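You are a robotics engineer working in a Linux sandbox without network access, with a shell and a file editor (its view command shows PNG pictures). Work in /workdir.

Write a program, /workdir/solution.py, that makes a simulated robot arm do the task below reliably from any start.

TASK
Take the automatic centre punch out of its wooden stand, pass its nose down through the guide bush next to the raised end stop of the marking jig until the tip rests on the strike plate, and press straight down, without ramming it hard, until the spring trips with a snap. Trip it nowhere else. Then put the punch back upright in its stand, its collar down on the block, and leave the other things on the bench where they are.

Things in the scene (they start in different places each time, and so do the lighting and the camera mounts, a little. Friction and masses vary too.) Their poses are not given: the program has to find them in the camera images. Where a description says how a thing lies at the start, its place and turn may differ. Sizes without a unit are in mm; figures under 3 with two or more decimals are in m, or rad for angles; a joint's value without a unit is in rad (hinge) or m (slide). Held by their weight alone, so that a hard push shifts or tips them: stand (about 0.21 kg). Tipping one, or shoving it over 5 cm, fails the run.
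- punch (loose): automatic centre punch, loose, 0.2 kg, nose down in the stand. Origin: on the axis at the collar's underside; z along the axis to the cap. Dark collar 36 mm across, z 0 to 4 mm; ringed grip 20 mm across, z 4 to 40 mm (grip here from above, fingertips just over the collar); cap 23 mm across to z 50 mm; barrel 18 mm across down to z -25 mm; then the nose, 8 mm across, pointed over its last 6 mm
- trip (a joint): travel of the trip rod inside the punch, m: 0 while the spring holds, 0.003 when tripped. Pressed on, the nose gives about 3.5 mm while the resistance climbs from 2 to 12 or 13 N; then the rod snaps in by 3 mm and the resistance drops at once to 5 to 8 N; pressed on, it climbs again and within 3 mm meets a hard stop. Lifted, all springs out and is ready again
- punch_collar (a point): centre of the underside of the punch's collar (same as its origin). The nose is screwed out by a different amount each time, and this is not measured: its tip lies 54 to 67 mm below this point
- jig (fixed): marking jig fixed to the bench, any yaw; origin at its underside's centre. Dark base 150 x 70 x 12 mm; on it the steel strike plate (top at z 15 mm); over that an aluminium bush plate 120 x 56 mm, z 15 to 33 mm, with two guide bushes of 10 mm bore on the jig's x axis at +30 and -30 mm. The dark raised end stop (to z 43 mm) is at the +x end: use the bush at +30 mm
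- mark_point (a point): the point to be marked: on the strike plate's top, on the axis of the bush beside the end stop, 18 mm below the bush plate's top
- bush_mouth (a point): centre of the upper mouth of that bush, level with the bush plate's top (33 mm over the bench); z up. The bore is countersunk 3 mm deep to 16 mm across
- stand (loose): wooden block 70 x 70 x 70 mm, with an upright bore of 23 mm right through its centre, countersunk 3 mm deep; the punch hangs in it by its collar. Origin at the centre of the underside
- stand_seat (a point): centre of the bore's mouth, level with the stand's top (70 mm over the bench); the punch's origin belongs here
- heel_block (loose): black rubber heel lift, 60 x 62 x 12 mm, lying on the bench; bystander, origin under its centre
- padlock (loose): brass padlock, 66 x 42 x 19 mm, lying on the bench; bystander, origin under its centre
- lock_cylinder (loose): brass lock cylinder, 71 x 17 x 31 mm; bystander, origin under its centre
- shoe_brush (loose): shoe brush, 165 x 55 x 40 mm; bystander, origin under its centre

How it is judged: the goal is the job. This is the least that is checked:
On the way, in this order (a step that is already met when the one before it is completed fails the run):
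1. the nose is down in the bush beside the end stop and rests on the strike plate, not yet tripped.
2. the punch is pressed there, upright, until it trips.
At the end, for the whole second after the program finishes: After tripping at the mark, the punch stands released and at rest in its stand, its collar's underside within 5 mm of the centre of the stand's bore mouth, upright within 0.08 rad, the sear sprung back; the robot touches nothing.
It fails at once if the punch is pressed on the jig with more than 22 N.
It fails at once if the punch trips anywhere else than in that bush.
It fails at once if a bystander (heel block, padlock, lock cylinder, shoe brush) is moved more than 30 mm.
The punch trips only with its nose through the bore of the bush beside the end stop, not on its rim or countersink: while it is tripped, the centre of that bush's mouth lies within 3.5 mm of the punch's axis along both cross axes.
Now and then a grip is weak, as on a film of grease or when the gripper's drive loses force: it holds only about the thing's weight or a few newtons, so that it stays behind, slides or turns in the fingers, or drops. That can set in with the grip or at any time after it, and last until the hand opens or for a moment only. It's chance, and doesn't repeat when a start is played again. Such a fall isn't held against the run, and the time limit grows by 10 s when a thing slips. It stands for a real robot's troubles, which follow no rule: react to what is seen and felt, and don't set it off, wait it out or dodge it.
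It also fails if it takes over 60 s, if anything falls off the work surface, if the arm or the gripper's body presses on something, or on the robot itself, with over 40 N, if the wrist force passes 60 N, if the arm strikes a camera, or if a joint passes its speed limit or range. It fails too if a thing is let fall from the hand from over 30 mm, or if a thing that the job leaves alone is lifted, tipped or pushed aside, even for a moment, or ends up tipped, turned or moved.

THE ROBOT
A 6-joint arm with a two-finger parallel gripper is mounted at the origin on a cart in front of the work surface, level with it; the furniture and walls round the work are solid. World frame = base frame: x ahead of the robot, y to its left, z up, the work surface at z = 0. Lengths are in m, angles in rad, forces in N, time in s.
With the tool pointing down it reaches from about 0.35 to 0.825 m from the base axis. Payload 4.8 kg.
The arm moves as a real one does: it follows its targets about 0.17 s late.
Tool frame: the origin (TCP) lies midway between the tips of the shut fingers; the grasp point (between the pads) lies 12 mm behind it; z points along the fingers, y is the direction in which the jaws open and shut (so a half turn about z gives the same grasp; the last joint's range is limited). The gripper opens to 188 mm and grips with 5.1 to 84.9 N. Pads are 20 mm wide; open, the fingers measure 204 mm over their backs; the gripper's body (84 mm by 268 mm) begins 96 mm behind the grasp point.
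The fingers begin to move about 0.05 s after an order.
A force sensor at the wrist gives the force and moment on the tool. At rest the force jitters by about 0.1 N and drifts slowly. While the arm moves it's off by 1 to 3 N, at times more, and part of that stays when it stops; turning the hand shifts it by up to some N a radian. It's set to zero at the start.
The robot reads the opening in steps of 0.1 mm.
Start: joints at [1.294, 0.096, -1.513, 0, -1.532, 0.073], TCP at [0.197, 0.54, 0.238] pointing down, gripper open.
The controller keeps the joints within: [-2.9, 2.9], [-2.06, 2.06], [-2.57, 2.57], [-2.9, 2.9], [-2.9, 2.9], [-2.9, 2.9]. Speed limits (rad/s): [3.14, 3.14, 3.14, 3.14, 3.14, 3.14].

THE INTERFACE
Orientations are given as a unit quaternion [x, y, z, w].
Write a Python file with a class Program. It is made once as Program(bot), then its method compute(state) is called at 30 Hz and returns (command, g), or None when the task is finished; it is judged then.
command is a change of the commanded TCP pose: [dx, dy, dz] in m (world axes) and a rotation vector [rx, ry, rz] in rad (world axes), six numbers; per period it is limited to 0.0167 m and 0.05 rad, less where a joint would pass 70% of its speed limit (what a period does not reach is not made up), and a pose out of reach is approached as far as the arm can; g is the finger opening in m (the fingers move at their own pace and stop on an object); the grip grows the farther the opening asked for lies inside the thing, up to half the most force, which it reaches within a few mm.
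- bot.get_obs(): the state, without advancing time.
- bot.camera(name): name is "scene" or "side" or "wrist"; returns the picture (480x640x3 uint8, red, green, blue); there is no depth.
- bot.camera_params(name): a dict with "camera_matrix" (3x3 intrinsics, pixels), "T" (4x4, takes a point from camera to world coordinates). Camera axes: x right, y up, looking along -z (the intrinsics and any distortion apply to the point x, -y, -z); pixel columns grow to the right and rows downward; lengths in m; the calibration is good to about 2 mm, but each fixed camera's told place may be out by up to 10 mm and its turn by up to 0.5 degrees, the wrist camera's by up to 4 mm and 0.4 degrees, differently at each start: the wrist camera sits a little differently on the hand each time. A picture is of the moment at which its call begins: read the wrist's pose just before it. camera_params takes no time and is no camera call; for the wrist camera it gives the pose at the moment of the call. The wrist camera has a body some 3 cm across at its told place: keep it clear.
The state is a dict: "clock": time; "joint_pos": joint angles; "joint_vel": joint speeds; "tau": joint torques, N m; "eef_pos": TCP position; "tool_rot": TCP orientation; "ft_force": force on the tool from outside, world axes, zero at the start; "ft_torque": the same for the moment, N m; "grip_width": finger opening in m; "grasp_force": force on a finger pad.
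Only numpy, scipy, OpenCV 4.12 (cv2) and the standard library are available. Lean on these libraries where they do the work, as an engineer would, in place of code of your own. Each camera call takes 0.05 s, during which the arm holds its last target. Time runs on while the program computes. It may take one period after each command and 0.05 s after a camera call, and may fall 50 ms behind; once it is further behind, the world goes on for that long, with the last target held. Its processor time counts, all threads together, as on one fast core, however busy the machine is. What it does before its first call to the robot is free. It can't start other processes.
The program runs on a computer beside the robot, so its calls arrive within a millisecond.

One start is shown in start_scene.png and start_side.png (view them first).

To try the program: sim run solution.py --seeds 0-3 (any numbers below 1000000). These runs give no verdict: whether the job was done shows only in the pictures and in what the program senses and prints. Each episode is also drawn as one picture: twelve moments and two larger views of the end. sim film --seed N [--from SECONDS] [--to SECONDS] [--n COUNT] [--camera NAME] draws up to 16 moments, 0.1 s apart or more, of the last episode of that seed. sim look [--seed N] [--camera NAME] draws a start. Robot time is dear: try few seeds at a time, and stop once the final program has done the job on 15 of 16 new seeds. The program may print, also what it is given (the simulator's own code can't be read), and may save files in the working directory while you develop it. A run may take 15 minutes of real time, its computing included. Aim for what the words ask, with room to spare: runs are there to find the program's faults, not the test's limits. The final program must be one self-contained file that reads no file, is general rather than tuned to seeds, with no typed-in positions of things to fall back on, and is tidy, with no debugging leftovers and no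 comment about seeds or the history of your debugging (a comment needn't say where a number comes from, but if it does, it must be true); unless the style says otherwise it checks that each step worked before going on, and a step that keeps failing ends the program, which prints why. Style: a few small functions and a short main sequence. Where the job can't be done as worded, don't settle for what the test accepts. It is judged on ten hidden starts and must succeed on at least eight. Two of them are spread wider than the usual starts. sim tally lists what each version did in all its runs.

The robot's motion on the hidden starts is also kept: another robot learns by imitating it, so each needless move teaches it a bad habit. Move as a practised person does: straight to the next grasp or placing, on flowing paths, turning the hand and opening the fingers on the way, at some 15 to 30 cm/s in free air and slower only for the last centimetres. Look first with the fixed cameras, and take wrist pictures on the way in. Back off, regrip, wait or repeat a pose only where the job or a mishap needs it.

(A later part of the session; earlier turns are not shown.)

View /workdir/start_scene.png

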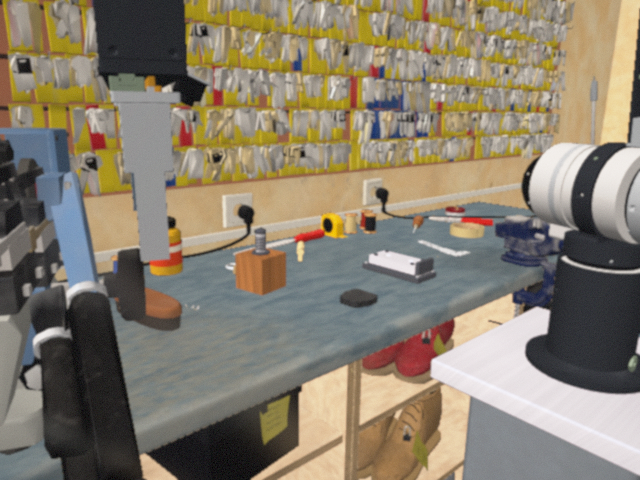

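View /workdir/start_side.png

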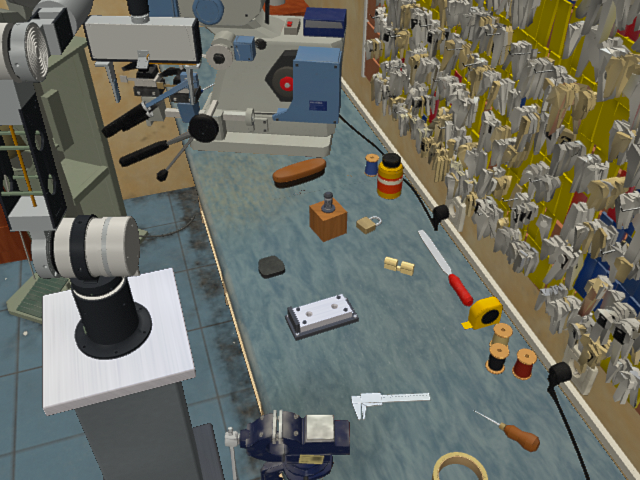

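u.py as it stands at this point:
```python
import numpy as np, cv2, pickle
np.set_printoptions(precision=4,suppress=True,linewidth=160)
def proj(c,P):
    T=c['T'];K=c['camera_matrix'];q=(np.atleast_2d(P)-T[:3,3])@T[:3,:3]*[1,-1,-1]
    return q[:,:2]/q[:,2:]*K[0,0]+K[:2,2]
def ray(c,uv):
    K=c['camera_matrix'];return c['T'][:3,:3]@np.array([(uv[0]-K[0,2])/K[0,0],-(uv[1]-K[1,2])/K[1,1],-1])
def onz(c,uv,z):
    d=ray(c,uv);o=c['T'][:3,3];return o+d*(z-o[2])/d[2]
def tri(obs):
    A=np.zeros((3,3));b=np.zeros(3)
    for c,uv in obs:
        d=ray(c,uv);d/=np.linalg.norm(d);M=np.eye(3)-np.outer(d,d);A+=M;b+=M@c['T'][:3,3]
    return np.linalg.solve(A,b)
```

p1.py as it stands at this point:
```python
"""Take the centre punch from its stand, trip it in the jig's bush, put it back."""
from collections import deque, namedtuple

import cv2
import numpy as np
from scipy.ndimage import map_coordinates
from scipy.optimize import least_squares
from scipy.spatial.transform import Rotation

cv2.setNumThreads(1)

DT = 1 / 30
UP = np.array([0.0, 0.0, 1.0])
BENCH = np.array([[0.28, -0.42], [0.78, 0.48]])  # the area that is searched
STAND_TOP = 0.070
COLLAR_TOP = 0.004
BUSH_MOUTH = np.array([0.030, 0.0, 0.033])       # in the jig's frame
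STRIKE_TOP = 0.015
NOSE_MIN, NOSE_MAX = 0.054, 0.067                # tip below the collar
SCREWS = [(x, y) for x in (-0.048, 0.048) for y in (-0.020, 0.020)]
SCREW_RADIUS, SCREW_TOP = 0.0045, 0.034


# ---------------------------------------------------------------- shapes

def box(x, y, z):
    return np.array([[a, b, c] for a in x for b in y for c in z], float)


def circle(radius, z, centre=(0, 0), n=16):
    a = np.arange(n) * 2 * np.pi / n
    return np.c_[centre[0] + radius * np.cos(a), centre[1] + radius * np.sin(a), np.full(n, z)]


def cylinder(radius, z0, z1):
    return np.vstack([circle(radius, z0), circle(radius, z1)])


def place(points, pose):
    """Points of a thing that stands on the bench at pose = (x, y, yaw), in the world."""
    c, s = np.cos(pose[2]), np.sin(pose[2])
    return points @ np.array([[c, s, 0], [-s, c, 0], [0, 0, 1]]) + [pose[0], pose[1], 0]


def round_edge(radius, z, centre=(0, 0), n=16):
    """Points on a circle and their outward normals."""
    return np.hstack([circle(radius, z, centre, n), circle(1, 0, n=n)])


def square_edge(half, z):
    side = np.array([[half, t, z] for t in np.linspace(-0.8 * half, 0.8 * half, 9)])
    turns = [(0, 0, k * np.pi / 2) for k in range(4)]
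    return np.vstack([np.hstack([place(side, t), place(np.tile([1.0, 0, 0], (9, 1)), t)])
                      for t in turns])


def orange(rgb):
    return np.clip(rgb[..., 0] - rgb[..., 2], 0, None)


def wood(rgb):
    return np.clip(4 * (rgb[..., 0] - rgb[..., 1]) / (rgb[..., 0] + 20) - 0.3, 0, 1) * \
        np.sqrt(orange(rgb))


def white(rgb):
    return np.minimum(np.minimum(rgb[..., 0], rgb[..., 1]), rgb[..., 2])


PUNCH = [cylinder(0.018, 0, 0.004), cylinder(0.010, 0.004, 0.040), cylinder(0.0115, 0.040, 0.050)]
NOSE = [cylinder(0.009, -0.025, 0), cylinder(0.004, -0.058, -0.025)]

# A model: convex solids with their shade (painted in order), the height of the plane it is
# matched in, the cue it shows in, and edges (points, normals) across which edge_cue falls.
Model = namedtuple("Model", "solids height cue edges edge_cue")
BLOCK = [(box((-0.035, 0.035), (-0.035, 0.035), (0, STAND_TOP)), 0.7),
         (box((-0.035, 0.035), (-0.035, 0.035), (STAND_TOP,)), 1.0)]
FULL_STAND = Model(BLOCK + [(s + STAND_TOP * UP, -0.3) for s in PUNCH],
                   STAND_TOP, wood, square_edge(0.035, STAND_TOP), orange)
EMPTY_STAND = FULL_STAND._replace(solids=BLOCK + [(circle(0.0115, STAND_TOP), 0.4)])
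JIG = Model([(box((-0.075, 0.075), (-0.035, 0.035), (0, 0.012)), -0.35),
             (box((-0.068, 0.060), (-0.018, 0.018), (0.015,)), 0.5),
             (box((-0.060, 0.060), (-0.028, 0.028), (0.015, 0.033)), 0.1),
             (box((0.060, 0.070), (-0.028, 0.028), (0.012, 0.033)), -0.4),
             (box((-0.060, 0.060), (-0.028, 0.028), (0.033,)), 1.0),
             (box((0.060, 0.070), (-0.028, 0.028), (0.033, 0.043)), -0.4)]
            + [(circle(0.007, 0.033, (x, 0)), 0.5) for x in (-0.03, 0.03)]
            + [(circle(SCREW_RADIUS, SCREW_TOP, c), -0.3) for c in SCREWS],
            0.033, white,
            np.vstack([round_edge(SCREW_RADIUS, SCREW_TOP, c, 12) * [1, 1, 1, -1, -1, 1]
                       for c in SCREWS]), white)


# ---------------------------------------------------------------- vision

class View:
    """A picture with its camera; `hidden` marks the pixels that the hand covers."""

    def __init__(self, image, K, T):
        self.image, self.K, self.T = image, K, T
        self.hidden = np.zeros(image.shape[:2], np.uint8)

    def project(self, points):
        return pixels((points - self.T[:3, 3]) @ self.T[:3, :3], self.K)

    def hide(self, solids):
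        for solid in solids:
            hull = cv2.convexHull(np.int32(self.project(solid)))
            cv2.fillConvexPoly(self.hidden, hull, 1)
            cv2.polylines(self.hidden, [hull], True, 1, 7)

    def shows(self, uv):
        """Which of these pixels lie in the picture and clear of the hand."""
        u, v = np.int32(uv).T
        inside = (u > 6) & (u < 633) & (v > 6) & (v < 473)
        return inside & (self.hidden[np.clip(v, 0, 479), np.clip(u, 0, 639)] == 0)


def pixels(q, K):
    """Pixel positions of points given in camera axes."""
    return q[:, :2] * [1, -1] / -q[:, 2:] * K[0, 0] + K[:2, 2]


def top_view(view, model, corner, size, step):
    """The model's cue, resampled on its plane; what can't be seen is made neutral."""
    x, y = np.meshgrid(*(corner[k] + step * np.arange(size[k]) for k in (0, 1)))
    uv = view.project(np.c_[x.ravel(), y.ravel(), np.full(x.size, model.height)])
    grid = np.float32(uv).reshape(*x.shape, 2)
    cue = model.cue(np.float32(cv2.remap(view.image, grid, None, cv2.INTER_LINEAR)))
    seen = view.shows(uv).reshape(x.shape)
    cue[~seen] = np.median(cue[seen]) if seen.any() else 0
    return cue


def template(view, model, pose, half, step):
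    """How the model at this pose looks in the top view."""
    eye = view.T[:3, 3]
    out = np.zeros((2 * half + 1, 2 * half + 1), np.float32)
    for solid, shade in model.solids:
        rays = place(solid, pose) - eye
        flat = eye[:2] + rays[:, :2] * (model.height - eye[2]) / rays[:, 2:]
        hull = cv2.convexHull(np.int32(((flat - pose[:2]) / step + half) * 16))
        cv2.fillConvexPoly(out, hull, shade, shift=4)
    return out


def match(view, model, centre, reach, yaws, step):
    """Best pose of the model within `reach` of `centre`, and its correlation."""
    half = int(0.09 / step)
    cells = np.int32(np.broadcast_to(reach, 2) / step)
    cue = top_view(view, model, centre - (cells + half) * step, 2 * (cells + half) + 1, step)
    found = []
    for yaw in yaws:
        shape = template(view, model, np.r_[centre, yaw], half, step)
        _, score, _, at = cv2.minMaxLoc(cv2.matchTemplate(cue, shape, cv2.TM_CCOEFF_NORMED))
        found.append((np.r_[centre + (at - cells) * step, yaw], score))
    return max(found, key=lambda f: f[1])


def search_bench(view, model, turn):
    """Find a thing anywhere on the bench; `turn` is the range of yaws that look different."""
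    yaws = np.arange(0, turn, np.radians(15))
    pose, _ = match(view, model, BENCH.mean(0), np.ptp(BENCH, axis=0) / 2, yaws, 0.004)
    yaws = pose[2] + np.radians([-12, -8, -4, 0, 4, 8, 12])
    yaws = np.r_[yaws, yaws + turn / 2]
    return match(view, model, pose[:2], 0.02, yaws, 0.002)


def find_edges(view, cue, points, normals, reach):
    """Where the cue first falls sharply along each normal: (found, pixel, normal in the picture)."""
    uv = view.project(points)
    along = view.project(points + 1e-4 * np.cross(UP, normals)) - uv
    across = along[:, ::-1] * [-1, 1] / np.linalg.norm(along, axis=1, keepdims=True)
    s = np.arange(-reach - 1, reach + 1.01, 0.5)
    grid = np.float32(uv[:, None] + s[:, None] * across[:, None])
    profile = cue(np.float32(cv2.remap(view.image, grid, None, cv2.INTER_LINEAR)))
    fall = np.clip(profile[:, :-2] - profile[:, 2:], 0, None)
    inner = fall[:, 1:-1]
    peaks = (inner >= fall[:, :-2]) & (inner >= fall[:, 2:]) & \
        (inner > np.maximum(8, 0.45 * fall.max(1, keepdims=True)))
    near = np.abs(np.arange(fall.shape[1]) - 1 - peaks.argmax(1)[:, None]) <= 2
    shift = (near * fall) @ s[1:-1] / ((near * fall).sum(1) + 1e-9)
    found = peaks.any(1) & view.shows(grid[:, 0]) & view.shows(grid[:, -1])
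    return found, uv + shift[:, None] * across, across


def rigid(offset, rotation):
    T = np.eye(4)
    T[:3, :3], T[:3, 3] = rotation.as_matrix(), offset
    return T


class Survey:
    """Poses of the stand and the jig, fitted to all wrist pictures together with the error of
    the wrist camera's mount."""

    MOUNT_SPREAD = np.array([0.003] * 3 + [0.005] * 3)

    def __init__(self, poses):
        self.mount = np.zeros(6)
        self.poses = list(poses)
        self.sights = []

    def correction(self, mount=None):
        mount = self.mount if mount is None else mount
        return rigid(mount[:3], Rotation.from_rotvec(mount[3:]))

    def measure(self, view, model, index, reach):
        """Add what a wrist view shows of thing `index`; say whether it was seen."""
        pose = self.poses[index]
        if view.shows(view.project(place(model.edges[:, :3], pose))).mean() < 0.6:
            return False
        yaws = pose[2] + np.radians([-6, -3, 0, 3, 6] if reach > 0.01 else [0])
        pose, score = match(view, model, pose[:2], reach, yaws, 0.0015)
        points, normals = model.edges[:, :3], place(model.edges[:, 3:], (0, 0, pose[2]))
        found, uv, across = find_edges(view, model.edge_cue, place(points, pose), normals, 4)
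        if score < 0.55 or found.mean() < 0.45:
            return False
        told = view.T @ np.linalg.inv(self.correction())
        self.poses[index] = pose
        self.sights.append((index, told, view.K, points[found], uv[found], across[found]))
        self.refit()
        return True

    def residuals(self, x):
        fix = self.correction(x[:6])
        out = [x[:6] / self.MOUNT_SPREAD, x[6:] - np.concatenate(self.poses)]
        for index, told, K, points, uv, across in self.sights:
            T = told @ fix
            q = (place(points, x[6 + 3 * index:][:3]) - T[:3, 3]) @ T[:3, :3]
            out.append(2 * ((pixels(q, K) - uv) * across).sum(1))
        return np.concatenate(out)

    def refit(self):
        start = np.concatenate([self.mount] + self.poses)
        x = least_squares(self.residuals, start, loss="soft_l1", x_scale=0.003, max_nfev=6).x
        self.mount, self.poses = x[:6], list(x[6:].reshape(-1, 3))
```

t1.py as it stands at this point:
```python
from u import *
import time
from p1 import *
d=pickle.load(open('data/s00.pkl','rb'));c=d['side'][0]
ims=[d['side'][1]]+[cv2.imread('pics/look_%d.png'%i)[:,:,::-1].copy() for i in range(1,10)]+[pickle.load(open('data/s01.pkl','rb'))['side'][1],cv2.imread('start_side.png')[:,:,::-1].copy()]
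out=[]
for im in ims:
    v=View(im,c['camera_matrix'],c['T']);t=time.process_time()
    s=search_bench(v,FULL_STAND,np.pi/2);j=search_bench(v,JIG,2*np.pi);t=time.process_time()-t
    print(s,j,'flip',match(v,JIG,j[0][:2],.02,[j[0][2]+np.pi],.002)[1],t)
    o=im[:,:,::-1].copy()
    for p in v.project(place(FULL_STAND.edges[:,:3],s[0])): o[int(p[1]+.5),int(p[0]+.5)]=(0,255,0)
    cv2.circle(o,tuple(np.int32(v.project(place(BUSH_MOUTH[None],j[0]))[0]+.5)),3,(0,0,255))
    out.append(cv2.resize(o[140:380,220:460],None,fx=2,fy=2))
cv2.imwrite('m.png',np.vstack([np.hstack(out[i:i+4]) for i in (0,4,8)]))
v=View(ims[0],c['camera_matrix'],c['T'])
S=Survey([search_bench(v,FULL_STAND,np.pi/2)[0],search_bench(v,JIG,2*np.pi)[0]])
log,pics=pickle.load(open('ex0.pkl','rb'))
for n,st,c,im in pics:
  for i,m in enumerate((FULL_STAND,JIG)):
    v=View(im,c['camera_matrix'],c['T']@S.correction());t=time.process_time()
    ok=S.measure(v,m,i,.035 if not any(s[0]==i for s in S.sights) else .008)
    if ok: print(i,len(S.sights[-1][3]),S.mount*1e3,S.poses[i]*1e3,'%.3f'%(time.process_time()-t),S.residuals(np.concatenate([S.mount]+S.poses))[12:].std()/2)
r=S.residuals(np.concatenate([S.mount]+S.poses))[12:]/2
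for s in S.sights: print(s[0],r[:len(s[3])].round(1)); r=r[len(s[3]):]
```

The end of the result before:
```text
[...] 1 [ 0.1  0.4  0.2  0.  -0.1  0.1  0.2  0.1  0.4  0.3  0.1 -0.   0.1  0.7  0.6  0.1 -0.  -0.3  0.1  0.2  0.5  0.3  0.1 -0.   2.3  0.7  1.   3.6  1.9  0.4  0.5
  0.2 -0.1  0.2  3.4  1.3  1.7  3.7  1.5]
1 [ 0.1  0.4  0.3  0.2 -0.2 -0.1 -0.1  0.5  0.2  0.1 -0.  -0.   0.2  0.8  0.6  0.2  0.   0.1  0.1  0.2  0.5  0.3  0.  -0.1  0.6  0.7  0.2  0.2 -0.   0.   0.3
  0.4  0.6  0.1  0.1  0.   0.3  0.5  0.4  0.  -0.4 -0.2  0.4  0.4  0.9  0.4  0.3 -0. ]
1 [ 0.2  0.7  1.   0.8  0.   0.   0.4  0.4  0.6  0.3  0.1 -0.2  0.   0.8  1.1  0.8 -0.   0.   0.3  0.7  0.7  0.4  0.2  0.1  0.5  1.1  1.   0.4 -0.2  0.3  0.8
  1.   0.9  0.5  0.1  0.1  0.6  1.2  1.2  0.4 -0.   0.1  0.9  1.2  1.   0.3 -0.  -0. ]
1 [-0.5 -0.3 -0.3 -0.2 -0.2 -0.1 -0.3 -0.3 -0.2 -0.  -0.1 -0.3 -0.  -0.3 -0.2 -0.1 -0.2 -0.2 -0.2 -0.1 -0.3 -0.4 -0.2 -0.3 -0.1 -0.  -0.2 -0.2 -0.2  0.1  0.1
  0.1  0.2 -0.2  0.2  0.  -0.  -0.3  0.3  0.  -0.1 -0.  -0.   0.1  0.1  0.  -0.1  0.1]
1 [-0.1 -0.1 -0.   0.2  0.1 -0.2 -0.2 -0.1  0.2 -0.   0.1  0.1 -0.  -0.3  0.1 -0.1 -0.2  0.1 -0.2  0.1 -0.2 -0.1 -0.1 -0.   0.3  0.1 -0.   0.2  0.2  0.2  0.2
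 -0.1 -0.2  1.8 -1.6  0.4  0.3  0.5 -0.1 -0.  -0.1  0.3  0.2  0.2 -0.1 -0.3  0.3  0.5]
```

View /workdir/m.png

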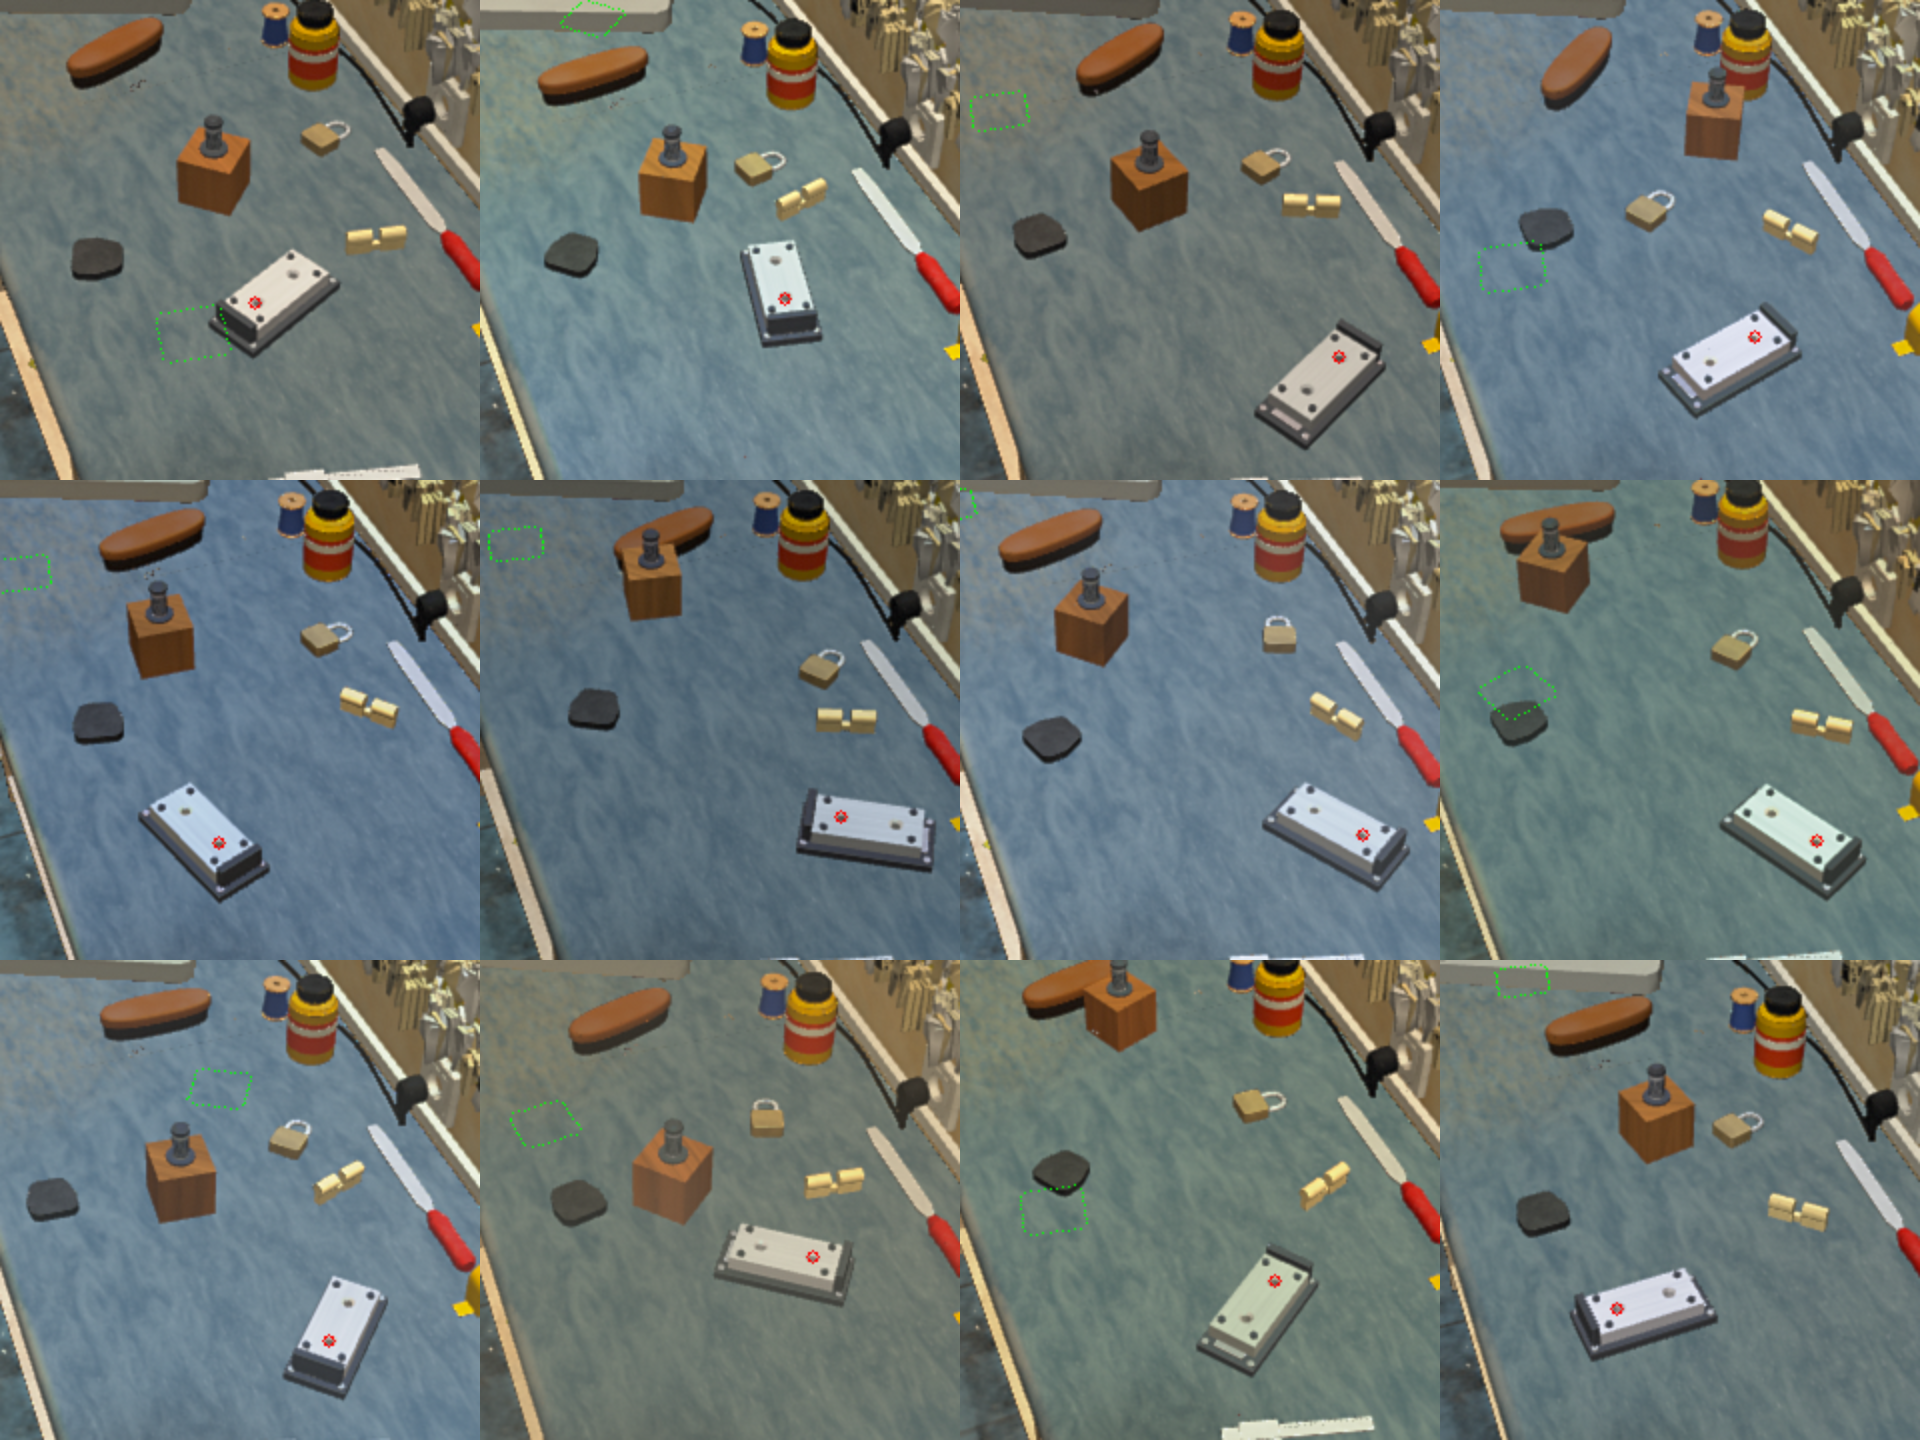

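```bash
cd /workdir; python3 - <<'E'
s=open('p1.py').read()
s=s.replace("""    cue[~seen] = np.median(cue[seen]) if seen.any() else 0
""","""    cue[~seen] = np.median(cue[seen]) if seen.any() else 0
    cue[::2] += 1  # keeps the correlation defined, and low, where the cue is flat
""")
s=s.replace("""    return np.clip(4 * (rgb[..., 0] - rgb[..., 1]) / (rgb[..., 0] + 20) - 0.3, 0, 1) * \\
        np.sqrt(orange(rgb))""","""    redness = (rgb[..., 0] - rgb[..., 1]) / (rgb[..., 0] + 20)
    return np.clip(6 * redness - 0.5, 0, 1) * np.sqrt(orange(rgb))""")
open('p1.py','w').write(s)
E
cat >> t1.py <<'E'
def res(x):
    o=[x[:6]/S.MOUNT_SPREAD]
    fix=S.correction(x[:6])
    for index,told,K,points,uv,across in S.sights:
        T=told@fix;P=points.copy()
        if index==1:
            c=np.sign(P[:,:2])*[.048,.02];P[:,:2]=np.sign(P[:,:2])*x[12:14]+(P[:,:2]-c)*x[14]/SCREW_RADIUS;P[:,2]=x[15]
        q=(place(P,x[6+3*index:][:3])-T[:3,3])@T[:3,:3]
        o.append(4*((pixels(q,K)-uv)*across).sum(1))
    return np.concatenate(o)
r=least_squares(res,np.r_[S.mount,S.poses[0],S.poses[1],.048,.02,.0045,.034],loss='cauchy',x_scale=.003);print(r.x*1e3,np.median(abs(r.fun))/4)
print(np.sqrt(np.diag(np.linalg.inv(r.jac.T@r.jac)))*1e3)
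E
python3 t1.py
```

```text
(array([0.538 , 0.098 , 0.7854]), 0.9015886783599854) (array([ 0.526 , -0.112 ,  3.5256]), 0.9180801510810852) flip 0.8323175311088562 0.2731678770000001
(array([0.508 , 0.092 , 1.0472]), 0.8803898692131042) (array([ 0.56  , -0.11  ,  4.4506]), 0.9070203304290771) flip 0.7666211128234863 0.182347547
(array([0.5   , 0.086 , 0.0698]), 0.8914166688919067) (array([ 0.562 , -0.26  ,  0.4538]), 0.8558842539787292) flip 0.8156022429466248 0.19273674499999993
(array([0.648, 0.16 , 1.117]), 0.6512961983680725) (array([ 0.508, -0.2  ,  0.192]), 0.9060264229774475) flip 0.871210515499115 0.19382191299999985
(array([0.486 , 0.152 , 1.3788]), 0.8992282748222351) (array([ 0.42  , -0.16  ,  4.9742]), 0.9209101796150208) flip 0.8351107239723206 0.177348045
(array([0.538, 0.25 , 1.309]), 0.6149827837944031) (array([ 0.608 , -0.23  ,  2.5482]), 0.8981034159660339) flip 0.8564039468765259 0.2098820240000001
(array([0.464 , 0.19  , 0.7854]), 0.8833494186401367) (array([ 0.598, -0.228,  5.236]), 0.90281742811203) flip 0.8689793348312378 0.2107721579999997
(array([0.752 , 0.296 , 1.0996]), 0.5670211315155029) (array([ 0.57  , -0.224 ,  5.1662]), 0.931154191493988) flip 0.8819865584373474 0.21432791699999987
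(array([0.47  , 0.034 , 1.3788]), 0.882638692855835) (array([ 0.546, -0.236,  3.927]), 0.9281213283538818) flip 0.8111078143119812 0.21945269599999984
(array([0.486 , 0.034 , 0.7156]), 0.8925600051879883) (array([ 0.558 , -0.13  ,  5.5676]), 0.918251633644104) flip 0.8863452672958374 0.21153312999999985
(array([0.566 , 0.368 , 0.2618]), 0.6217384338378906) (array([ 0.522 , -0.19  ,  0.5934]), 0.9082924723625183) flip 0.8145751953125 0.2040367599999997
(array([0.548 , 0.118 , 0.0698]), 0.895911455154419) (array([ 0.424 , -0.152 ,  3.1416]), 0.937056303024292) flip 0.8932783603668213 0.2059669000000004
0 33 [ 0.4368  0.1463  0.1787  0.4991 -0.0217 -1.0796] [546.5325  98.3222 786.5557] 0.055 0.5722888193821261
0 36 [-1.6481  1.7026 -1.2356  2.2648  2.4419 -9.3951] [545.3162 101.14   793.24  ] 0.019 0.4255643374859092
1 40 [-3.092   0.6643 -1.4737  0.8931  0.1848 -7.0267] [ 534.5131 -110.0836 3566.5191] 0.059 0.39249443522589283
0 36 [-3.3632  0.3382 -0.8972  2.1294  1.1885 -5.649 ] [543.8609 102.0729 805.5742] 0.022 0.34743918337310525
1 40 [-2.5668  0.5367 -1.073   1.7189  1.1369 -7.1462] [ 534.7793 -110.2811 3567.2676] 0.024 0.6931492275676762
0 36 [-2.5417  0.5261 -1.127   1.7772  0.9862 -7.2261] [544.0707 101.171  804.0934] 0.022 0.6415983285561994
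1 48 [-2.9818 -0.0254 -1.1289  2.6908  1.3291 -6.2   ] [ 534.652  -109.6671 3565.5498] 0.029 0.5995265011879074
0 36 [-2.8443  0.4418 -1.3455  2.8285 -0.6375 -8.2975] [544.4069 100.8687 803.1597] 0.035 0.5686815153513601
1 48 [-2.6751  0.3057 -1.5117  2.6479 -0.4571 -8.3501] [ 534.6936 -110.7973 3563.7912] 0.031 0.5574992860343702
0 33 [-2.8686  0.7895 -1.8687  2.768  -1.3677 -8.5196] [544.706  100.7789 803.1459] 0.027 0.5344254009987689
1 48 [  0.7087   1.3097  -1.2616   2.8794   1.1884 -14.0168] [ 535.0359 -113.2436 3557.4927] 0.039 0.5243148844992035
1 48 [  0.5275   1.1101  -1.443    2.9728   1.0752 -13.7572] [ 534.8942 -113.069  3558.0677] 0.035 0.512580954016244
0 [-1.   0.2  0.1  0.2  0.1  0.2  0.2  0.1  0.   0.1 -0.  -0.3 -0.1 -0.  -0.1 -0.  -0.1  0.   0.  -0.1  0.  -0.  -0.1 -0.   0.1  0.1 -0.   0.1  0.3  0.3  0.2
  0.1  0. ]
0 [ 0.1 -0.   0.1  0.   0.2 -0.   0.  -0.   0.1  0.1 -0.2  0.1 -0.  -0.   0.1 -0.1 -0.  -0.5  0.  -0.   0.   0.1 -0.1  0.1  0.1 -0.1 -0.1  0.1 -0.2 -0.   0.1
  0.1  0.2 -0.1 -0.   0. ]
1 [-0.  -0.   0.6  0.7  0.1 -0.2  0.   0.1  0.3  0.2  0.  -0.4 -0.3  0.5  0.8  0.6  0.2 -0.3 -0.1  0.4  0.5  0.8  0.1 -0.3  3.   0.3 -0.   1.   0.2  0.9  0.6
  0.3  0.1  0.1  0.2  0.7  0.9  0.5  0.  -0.1]
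0 [ 0.  -0.  -0.1 -0.1 -0.1 -0.1  0.1 -0.1 -0.1  0.1  0.2  0.1  0.   0.1  0.1 -0.1  0.2  0.3  0.2  0.3 -0.1  0.1  0.1  0.2  0.1  0.1  0.   0.1  0.1  0.1  0.1
  0.1  0.1  0.1  0.1  0.3]
1 [ 0.1  0.3  0.4  0.1 -0.1  0.   0.1  0.3  0.4  0.4  0.1 -0.   0.1  0.5  0.5  0.4  0.1 -0.3  0.1  0.4  0.6  0.3 -0.1  0.   2.7  1.   0.8  3.2  1.3  0.4  0.7
  0.2 -0.   3.9  3.3  3.9  1.4  1.6  3.8  1.4]
0 [-0.1 -0.  -0.  -0.1 -0.1 -0.1 -0.1 -0.  -0.  -0.   0.1  0.   0.2 -0.   0.1 -0.2  0.1  0.   0.1  0.1  0.1  0.1  0.1  0.1  0.2  0.2  0.2  0.1  0.1  0.   0.
 -0.  -0.1  0.   0.1  0.1]
1 [ 0.1  0.4  0.4  0.1 -0.1 -0.  -0.   0.5  0.3 -0.1 -0.   0.   0.2  0.7  0.5  0.3  0.   0.1  0.2  0.3  0.5  0.3 -0.  -0.   0.5  0.6  0.3  0.1 -0.1  0.1  0.3
  0.5  0.6  0.2  0.2  0.1  0.4  0.6  0.4  0.  -0.3 -0.2  0.5  0.6  0.9  0.5  0.2  0. ]
0 [ 0.2 -0.1  0.1 -0.   0.2  0.2 -0.1  0.2  0.2  0.3  0.2  0.4  0.1  0.2  0.   0.3  0.3 -0.  -0.1  0.1  0.   0.   0.1  0.1  0.1  0.  -0.  -0.1 -0.   0.2 -0.1
 -0.  -0.1  0.2 -0.1 -0.1]
1 [ 0.3  1.1  1.1  0.9  0.1 -0.1  0.2  0.4  0.5  0.2  0.1 -0.   0.3  0.9  1.3  0.9  0.1 -0.2  0.3  0.5  0.7  0.5  0.1  0.2  0.9  1.1  1.   0.5 -0.1  0.1  0.6
  0.9  0.7  0.4  0.   0.3  0.7  1.3  1.3  0.4  0.   0.1  0.9  1.1  1.1  0.3  0.  -0. ]
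0 [-0.1 -0.1  0.   0.2 -0.1 -0.1  0.1  0.2 -0.4  0.  -0.1  0.1 -0.1  0.1  0.1 -0.2  0.1 -0.3 -0.1 -0.1 -0.2 -0.2 -0.1 -0.1  0.1 -0.  -0.1 -0.2  0.1  0.1  0.1
  0.1  0. ]
1 [-0.4 -0.3 -0.3 -0.3 -0.2  0.  -0.1 -0.3  0.  -0.   0.1 -0.2 -0.1 -0.1 -0.3 -0.2 -0.1 -0.2 -0.1 -0.  -0.3 -0.4 -0.1 -0.2  0.   0.  -0.4 -0.3 -0.2  0.1  0.
 -0.1  0.2 -0.   0.2  0.   0.1 -0.2  0.2  0.  -0.1  0.  -0.   0.1  0.2 -0.   0.1  0.2]
1 [-0.2 -0.1 -0.2  0.2  0.  -0.3 -0.1  0.1  0.4  0.   0.1 -0.  -0.2 -0.3  0.1 -0.1  0.   0.2 -0.1  0.1 -0.2 -0.1 -0.1 -0.2  0.4 -0.  -0.   0.2  0.1  0.1  0.1
 -0.2 -0.3  1.8 -1.5  0.5  0.4  0.4  0.   0.   0.1  0.3  0.1  0.1 -0.1 -0.3  0.4  0.5]
[  -1.3513    1.7584   -0.953     2.3448   -0.9462  -11.565   545.8399   99.4967  799.9134  535.7533 -111.827  3560.5116   48.0125   20.0147    4.5655
   34.6076] 0.11617201295427282
[0.8401 0.2885 0.2012 0.5209 0.7177 1.1229 0.2623 0.6276 1.5865 0.2918 0.669  1.4044 0.0488 0.0377 0.0245 0.2371]
```

```bash
cd /workdir; (for s in $(seq 11 34); do sim look --seed $s --camera side; done) | tail -1; python3 - <<'E'
s=open('p1.py').read()
s=s.replace("""    cue[::2] += 1  # keeps the correlation defined, and low, where the cue is flat
""","")
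s=s.replace("""    redness = (rgb[..., 0] - rgb[..., 1]) / (rgb[..., 0] + 20)
    return np.clip(6 * redness - 0.5, 0, 1) * np.sqrt(orange(rgb))""","""    hue, saturation, _ = cv2.split(cv2.cvtColor(rgb, cv2.COLOR_RGB2HSV))
    return 100 * np.clip(2.5 - abs(hue - 23) / 7, 0, 1) * np.clip(5 * saturation - 1, 0, 1)""")
s=s.replace("""(0, STAND_TOP)), 0.7),
         (box((-0.035, 0.035), (-0.035, 0.035), (STAND_TOP,)), 1.0)]""","(0, STAND_TOP)), 1.0)]")
s=s.replace("""solids=BLOCK + [(circle(0.0115, STAND_TOP), 0.4)]""","solids=BLOCK")
s=s.replace("""def match(""",'''def correlate(cue, shape, margin):
    """Normalised correlation over the shape and a margin round it; flat areas score zero."""
    mask = cv2.dilate(np.float32(shape != 0), np.ones((2 * margin + 1,) * 2))
    shape = (shape - shape[mask > 0].mean()) * mask
    mask /= mask.sum()
    mean, square, product = (cv2.matchTemplate(a, b, cv2.TM_CCORR)
                             for a, b in ((cue, mask), (cue * cue, mask), (cue, shape * mask)))
    return product / np.sqrt((square - mean * mean + 100) * (shape * shape * mask).sum())


def match(''')
s=s.replace("cv2.matchTemplate(cue, shape, cv2.TM_CCOEFF_NORMED)","correlate(cue, shape, int(0.012 / step))")
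s=s.replace("""    yaws = np.arange(0, turn, np.radians(15))
""","""    yaws = np.arange(0, min(turn, np.pi), np.radians(18))
""").replace("[-12, -8, -4, 0, 4, 8, 12]","[-10, -5, 0, 5, 10]")
open('p1.py','w').write(s)
E
cat > t2.py <<'E'
from u import *
import time,glob
from p1 import *
d=pickle.load(open('data/s00.pkl','rb'));c=d['side'][0]
ims=[d['side'][1]]+[cv2.imread('pics/look_%d.png'%i)[:,:,::-1].copy() for i in list(range(1,10))+list(range(12,36))]+[pickle.load(open('data/s01.pkl','rb'))['side'][1]]
out=[]
for im in ims:
    v=View(im,c['camera_matrix'],c['T']);t=time.process_time()
    s=search_bench(v,FULL_STAND,np.pi/2);j=search_bench(v,JIG,2*np.pi);t=time.process_time()-t
    o=im[:,:,::-1].copy()
    fl=match(v,JIG,j[0][:2],.02,[j[0][2]+np.pi],.002)[1]
    for p in v.project(place(FULL_STAND.edges[:,:3],s[0])): o[int(p[1]+.5),int(p[0]+.5)]=(0,255,0)
    cv2.circle(o,tuple(np.int32(v.project(place(BUSH_MOUTH[None],j[0]))[0]+.5)),3,(0,0,255))
    v.image=im.copy();cv2.fillConvexPoly(v.image,cv2.convexHull(np.int32(v.project(place(box((-.04,.04),(-.04,.04),(0,.08)),s[0])))),(80,100,110))
    print(s[0],'%.2f 2nd %.2f'%(s[1],search_bench(v,FULL_STAND,np.pi/2)[1]),j[0],'%.2f flip %.2f  t %.2f'%(j[1],fl,t))
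    out.append(cv2.resize(o[140:380,220:460],None,fx=1.1,fy=1.1))
cv2.imwrite('m.png',np.vstack([np.hstack(out[i:i+7]) for i in range(0,35,7)]))
E
python3 t2.py
```

View /workdir/m.png

```text
picture: /workdir/pics/look_35.png
[0.54   0.102  0.8552] 0.87 2nd 0.60 [ 0.526 -0.112  3.543] 0.91 flip 0.82  t 0.34
[0.51   0.096  1.0297] 0.85 2nd 0.59 [ 0.56   -0.11    4.4855] 0.90 flip 0.75  t 0.27
[0.5    0.086  0.0873] 0.87 2nd 0.60 [ 0.562  -0.26    0.4887] 0.83 flip 0.79  t 0.30
[0.648  0.162  1.1694] 0.81 2nd 0.59 [ 0.508  -0.2     0.2269] 0.90 flip 0.86  t 0.32
[0.486  0.152  1.3439] 0.86 2nd 0.60 [ 0.42   -0.16    4.9393] 0.88 flip 0.79  t 0.33
[0.624  0.356  1.2566] 0.65 2nd 0.67 [ 0.608  -0.23    2.5133] 0.87 flip 0.83  t 0.34
[0.464  0.194  0.8552] 0.85 2nd 0.57 [ 0.598  -0.228   5.2534] 0.90 flip 0.85  t 0.30
[0.474  0.3    0.9599] 0.66 2nd 0.60 [ 0.57   -0.224   5.1138] 0.90 flip 0.85  t 0.31
[0.468  0.032  1.3439] 0.87 2nd 0.54 [ 0.546  -0.236   3.9444] 0.89 flip 0.77  t 0.32
[0.484  0.034  0.7156] 0.87 2nd 0.58 [ 0.558  -0.13    5.5676] 0.89 flip 0.86  t 0.33
[0.458  0.058  0.9425] 0.86 2nd 0.59 [ 0.424  -0.212   0.4014] 0.86 flip 0.81  t 0.30
[0.532  0.092  1.2566] 0.82 2nd 0.61 [ 0.432  -0.07    0.6283] 0.89 flip 0.83  t 0.29
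[0.544  0.088  1.1694] 0.84 2nd 0.59 [ 0.474  -0.18    2.3387] 0.90 flip 0.86  t 0.31
[0.51   0.222  0.2269] 0.72 2nd 0.59 [ 0.558  -0.072   3.8572] 0.89 flip 0.76  t 0.32
[0.444  0.138  0.6283] 0.84 2nd 0.60 [ 0.508  -0.114   2.5133] 0.89 flip 0.84  t 0.37
[0.474  0.306  0.2269] 0.77 2nd 0.61 [0.578  0.032  1.5708] 0.89 flip 0.75  t 0.29
[0.61   0.156  1.3439] 0.86 2nd 0.62 [ 0.482  -0.166   1.0297] 0.89 flip 0.78  t 0.30
[0.468  0.226  1.2566] 0.65 2nd 0.61 [ 0.476 -0.138  1.885] 0.86 flip 0.79  t 0.31
[0.512  0.252  1.0297] 0.72 2nd 0.58 [ 0.566 -0.008  0.   ] 0.90 flip 0.86  t 0.29
[0.518  0.192  0.2269] 0.82 2nd 0.60 [ 0.426  -0.094   5.2534] 0.85 flip 0.75  t 0.34
[0.566  0.118  0.7156] 0.86 2nd 0.60 [ 0.468  -0.108   1.4835] 0.88 flip 0.76  t 0.36
[0.596 0.154 0.   ] 0.85 2nd 0.53 [ 0.518  -0.092   3.7699] 0.87 flip 0.74  t 0.36
[0.488  0.112  0.9425] 0.87 2nd 0.60 [ 0.58   -0.16    5.6549] 0.90 flip 0.87  t 0.28
[0.54   0.05   1.1694] 0.82 2nd 0.59 [ 0.43   -0.04    6.0563] 0.89 flip 0.85  t 0.31
[0.504  0.022  1.4312] 0.87 2nd 0.57 [ 0.504  -0.182   2.9671] 0.89 flip 0.86  t 0.32
[0.558  0.166  0.8029] 0.72 2nd 0.60 [ 0.424  -0.18    5.5676] 0.88 flip 0.85  t 0.31
[0.616  0.076  0.8552] 0.86 2nd 0.60 [ 0.464  -0.118   4.6251] 0.90 flip 0.79  t 0.28
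[0.562  0.312  1.1694] 0.86 2nd 0.60 [ 0.612  -0.072   2.3736] 0.90 flip 0.85  t 0.30
[0.482  0.304  1.2566] 0.68 2nd 0.60 [ 0.554 -0.076  1.117] 0.91 flip 0.75  t 0.33
[0.422  0.076  1.2566] 0.86 2nd 0.61 [ 0.606  -0.184   1.3439] 0.86 flip 0.72  t 0.31
[0.598 0.15  0.   ] 0.87 2nd 0.59 [ 0.57   -0.152   3.3685] 0.90 flip 0.80  t 0.31
[0.51  0.206 0.   ] 0.89 2nd 0.55 [ 0.506  -0.174   0.6283] 0.91 flip 0.80  t 0.31
[0.534  0.256  1.3439] 0.84 2nd 0.56 [ 0.558  -0.05    3.7699] 0.91 flip 0.81  t 0.30
[0.4    0.204  0.0873] 0.81 2nd 0.60 [ 0.41   -0.064   1.4835] 0.90 flip 0.77  t 0.32
[0.566  0.368  0.3142] 0.73 2nd 0.62 [ 0.522  -0.19    0.6283] 0.90 flip 0.79  t 0.36
```

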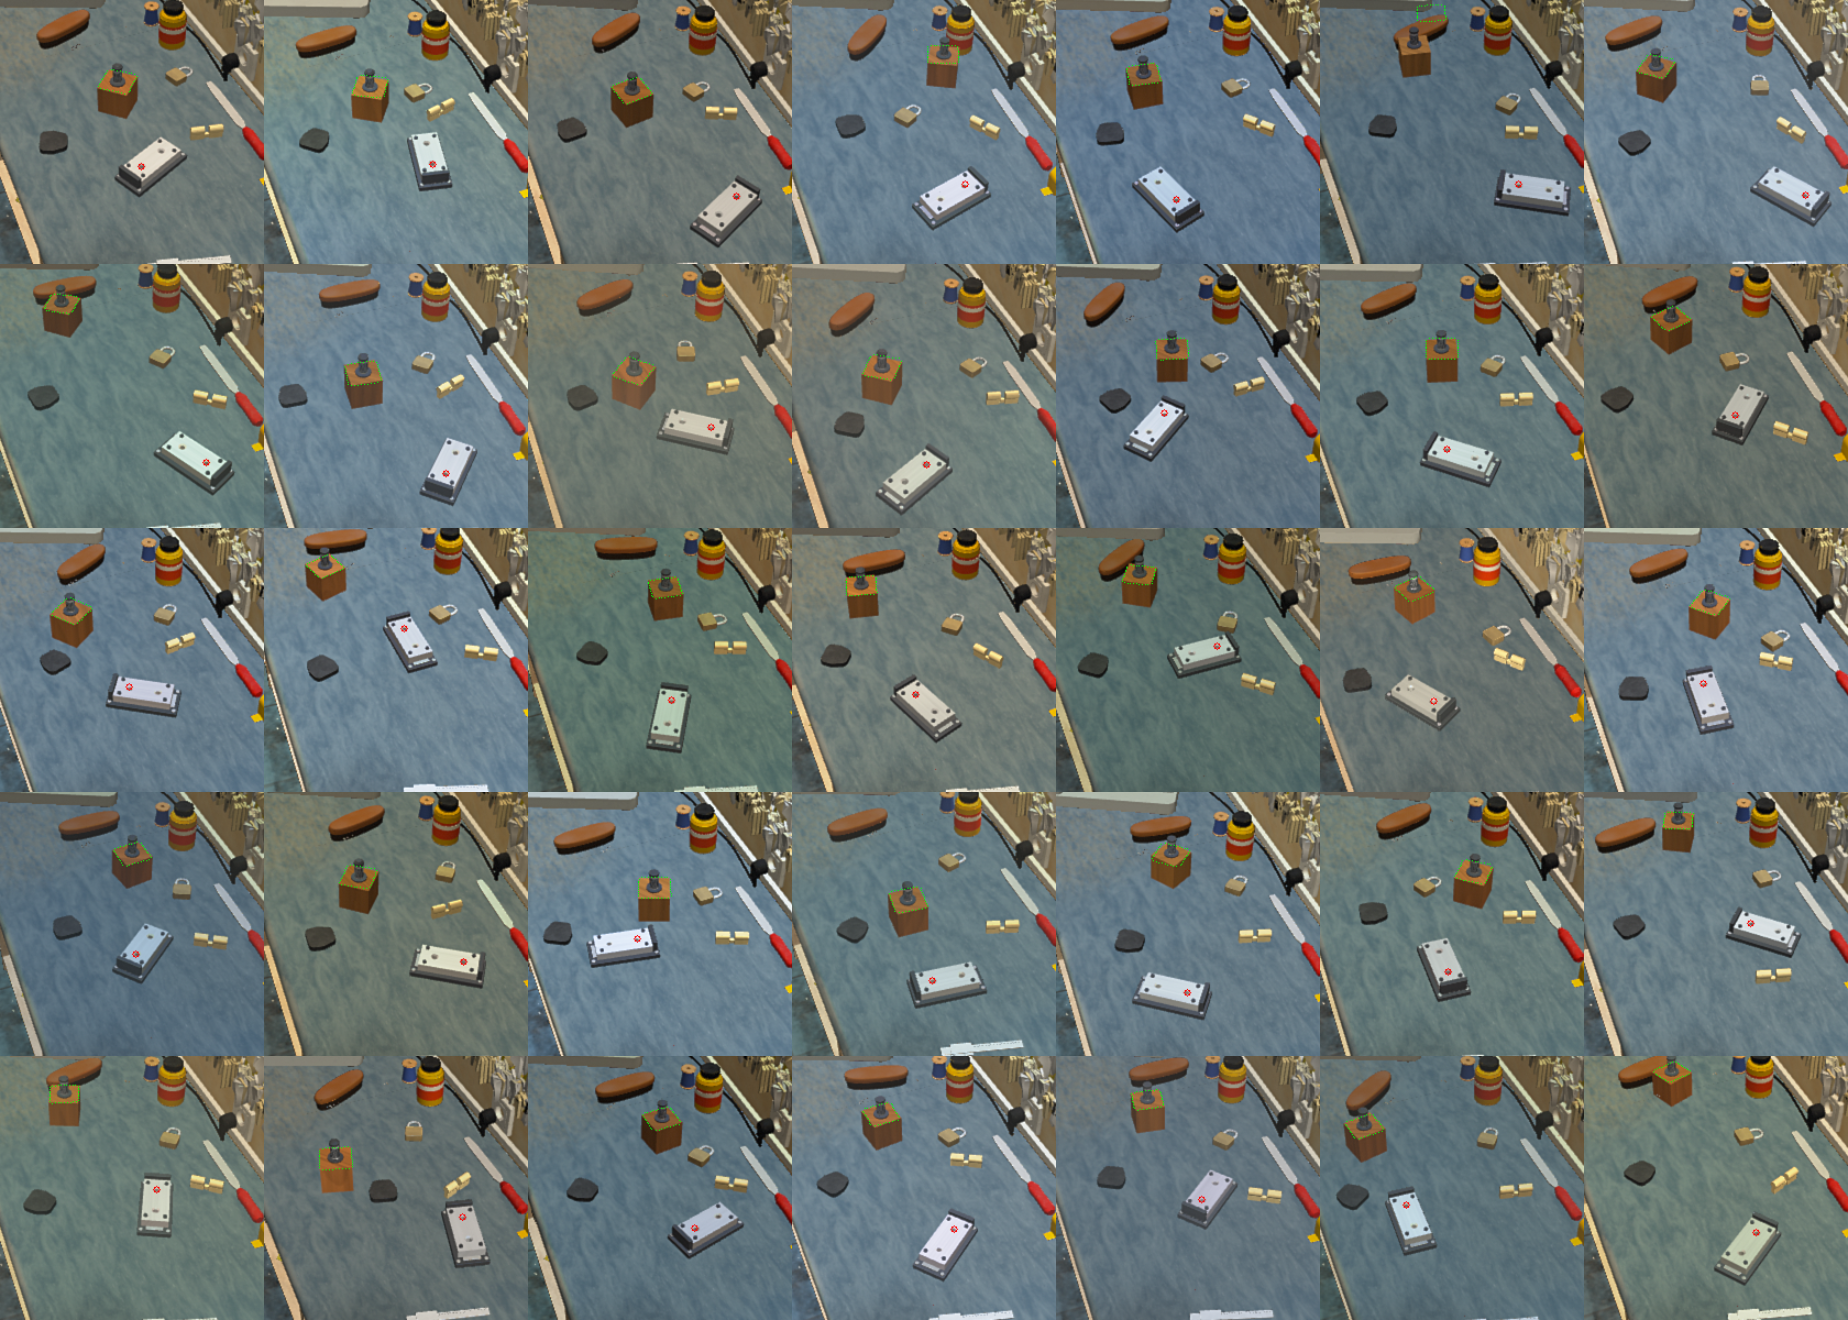

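```bash
cd /workdir; python3 - <<'E'
s=open('p1.py').read()
a=s.index('def template(');b=s.index('def search_bench')
s=s[:a]+'''def outlines(view, model, pose):
    """The model's solids as the camera casts them on the model's plane, relative to the pose."""
    eye = view.T[:3, 3]
    rays = [place(solid, pose) - eye for solid, _ in model.solids]
    return [eye[:2] + r[:, :2] * (model.height - eye[2]) / r[:, 2:] - pose[:2] for r in rays]


def correlate(cue, shape, margin):
    """Normalised correlation over the shape and a margin round it, marked down where the cue
    is flat or doesn't fill the shape."""
    mask = cv2.dilate(np.float32(shape != 0), np.ones((2 * margin + 1,) * 2))
    core = np.float32(shape == 1)
    shape = (shape - shape[mask > 0].mean()) * mask
    mask /= mask.sum()
    mean, square, product, fill = (cv2.matchTemplate(a, b, cv2.TM_CCORR) for a, b in (
        (cue, mask), (cue * cue, mask), (cue, shape * mask), (cue, core / core.sum())))
    spread = np.sqrt((square - mean * mean + 100) * (shape * shape * mask).sum())
    return product / spread * np.minimum(fill / 95, 1) ** 2


def match(view, model, centre, reach, yaws, step):
    """Best pose of the model within `reach` of `centre`, and its score."""
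    drawings = [outlines(view, model, np.r_[centre, yaw]) for yaw in yaws]
    points = np.vstack(sum(drawings, []))
    low, size = points.min(0) - MARGIN, np.int32((np.ptp(points, axis=0) + 2 * MARGIN) / step) + 1
    cells = np.int32(np.broadcast_to(reach, 2) / step)
    cue = top_view(view, model, centre + low - cells * step, size + 2 * cells, step)
    found = []
    for yaw, drawing in zip(yaws, drawings):
        shape = np.zeros(size[::-1], np.float32)
        for flat, (_, shade) in zip(drawing, model.solids):
            hull = cv2.convexHull(np.int32((flat - low) / step * 16))
            cv2.fillConvexPoly(shape, hull, shade, shift=4)
        _, score, _, at = cv2.minMaxLoc(correlate(cue, shape, int(MARGIN / step)))
        found.append((np.r_[centre + (at - cells) * step, yaw], score))
    return max(found, key=lambda f: f[1])


'''+s[b:]
s=s.replace("STAND_TOP = 0.070","MARGIN = 0.0121\nSTAND_TOP = 0.070")
open('p1.py','w').write(s)
E
python3 t2.py
```

```text
[0.538  0.1    0.8552] 0.88 2nd 0.29 [ 0.526 -0.112  3.543] 0.91 flip 0.81  t 0.41
[0.51   0.096  1.0297] 0.79 2nd 0.27 [ 0.56   -0.11    4.4855] 0.90 flip 0.75  t 0.42
[0.5    0.088  0.0873] 0.82 2nd 0.29 [ 0.562  -0.26    0.4887] 0.83 flip 0.79  t 0.35
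[0.65   0.162  1.0821] 0.72 2nd 0.25 [ 0.508  -0.2     0.2269] 0.90 flip 0.86  t 0.38
[0.488  0.154  1.3439] 0.81 2nd 0.28 [ 0.42   -0.16    5.0265] 0.88 flip 0.79  t 0.42
[0.54   0.254  1.2566] 0.67 2nd 0.11 [ 0.608  -0.23    2.5133] 0.87 flip 0.83  t 0.42
[0.464  0.194  0.8552] 0.77 2nd 0.20 [ 0.598  -0.226   5.2534] 0.89 flip 0.85  t 0.39
[0.476  0.306  0.8727] 0.68 2nd 0.13 [ 0.57   -0.224   5.1138] 0.90 flip 0.85  t 0.42
[0.47   0.038  1.3439] 0.79 2nd 0.14 [ 0.546  -0.236   3.9444] 0.89 flip 0.77  t 0.42
[0.484  0.034  0.8029] 0.86 2nd 0.21 [ 0.558  -0.13    5.5676] 0.90 flip 0.86  t 0.41
[0.456  0.058  0.9425] 0.78 2nd 0.22 [ 0.424  -0.212   0.4014] 0.86 flip 0.81  t 0.43
[0.534  0.096  1.1694] 0.71 2nd 0.29 [ 0.432  -0.07    0.6283] 0.90 flip 0.83  t 0.42
[0.544  0.09   1.1694] 0.77 2nd 0.28 [ 0.474  -0.18    2.3387] 0.90 flip 0.86  t 0.42
[0.51   0.224  0.3142] 0.75 2nd 0.24 [ 0.558  -0.072   3.8572] 0.88 flip 0.76  t 0.39
[0.442  0.14   0.8029] 0.75 2nd 0.28 [ 0.508  -0.114   2.5133] 0.88 flip 0.84  t 0.42
[0.474  0.308  0.1745] 0.76 2nd 0.27 [0.578  0.032  1.5708] 0.89 flip 0.77  t 0.36
[0.612  0.162  1.3439] 0.74 2nd 0.29 [ 0.482  -0.166   1.0297] 0.89 flip 0.78  t 0.41
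[0.47   0.232  1.2566] 0.67 2nd 0.23 [ 0.476 -0.138  1.885] 0.86 flip 0.79  t 0.41
[0.514  0.258  1.0297] 0.73 2nd 0.17 [ 0.566  -0.008  -0.0873] 0.89 flip 0.86  t 0.37
[0.518  0.196  0.2269] 0.76 2nd 0.29 [ 0.426  -0.094   5.2534] 0.84 flip 0.75  t 0.40
[0.564  0.116  0.8029] 0.84 2nd 0.29 [ 0.468  -0.108   1.4835] 0.88 flip 0.77  t 0.34
[0.598 0.16  0.   ] 0.74 2nd 0.14 [ 0.518  -0.092   3.8572] 0.88 flip 0.75  t 0.42
[0.488  0.112  0.9425] 0.83 2nd 0.28 [ 0.58   -0.16    5.6549] 0.91 flip 0.86  t 0.40
[0.54   0.052  1.1694] 0.70 2nd 0.27 [ 0.43   -0.04    6.0563] 0.89 flip 0.85  t 0.37
[0.504  0.024  1.4312] 0.80 2nd 0.17 [ 0.502  -0.182   3.0543] 0.89 flip 0.85  t 0.35
[0.56   0.17   0.8029] 0.61 2nd 0.22 [ 0.424  -0.18    5.5676] 0.88 flip 0.85  t 0.38
[0.616  0.076  0.8552] 0.81 2nd 0.28 [ 0.464  -0.118   4.6251] 0.89 flip 0.79  t 0.42
[0.562  0.314  1.1694] 0.83 2nd 0.27 [ 0.612  -0.072   2.3736] 0.89 flip 0.85  t 0.45
[0.482  0.306  1.1694] 0.70 2nd 0.16 [ 0.554 -0.076  1.117] 0.90 flip 0.76  t 0.40
[0.422  0.08   1.2566] 0.84 2nd 0.29 [ 0.606  -0.184   1.3439] 0.86 flip 0.72  t 0.44
[0.598 0.15  0.   ] 0.80 2nd 0.28 [ 0.57   -0.152   3.3685] 0.89 flip 0.80  t 0.38
[0.51  0.206 0.   ] 0.86 2nd 0.15 [ 0.506  -0.174   0.6283] 0.91 flip 0.80  t 0.39
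[0.534  0.258  1.3439] 0.84 2nd 0.15 [ 0.558  -0.05    3.7699] 0.90 flip 0.81  t 0.37
[0.402  0.208  0.1745] 0.78 2nd 0.23 [ 0.41   -0.064   1.4835] 0.90 flip 0.78  t 0.33
[0.566  0.368  0.3142] 0.75 2nd 0.27 [ 0.522  -0.19    0.6283] 0.89 flip 0.79  t 0.38
```

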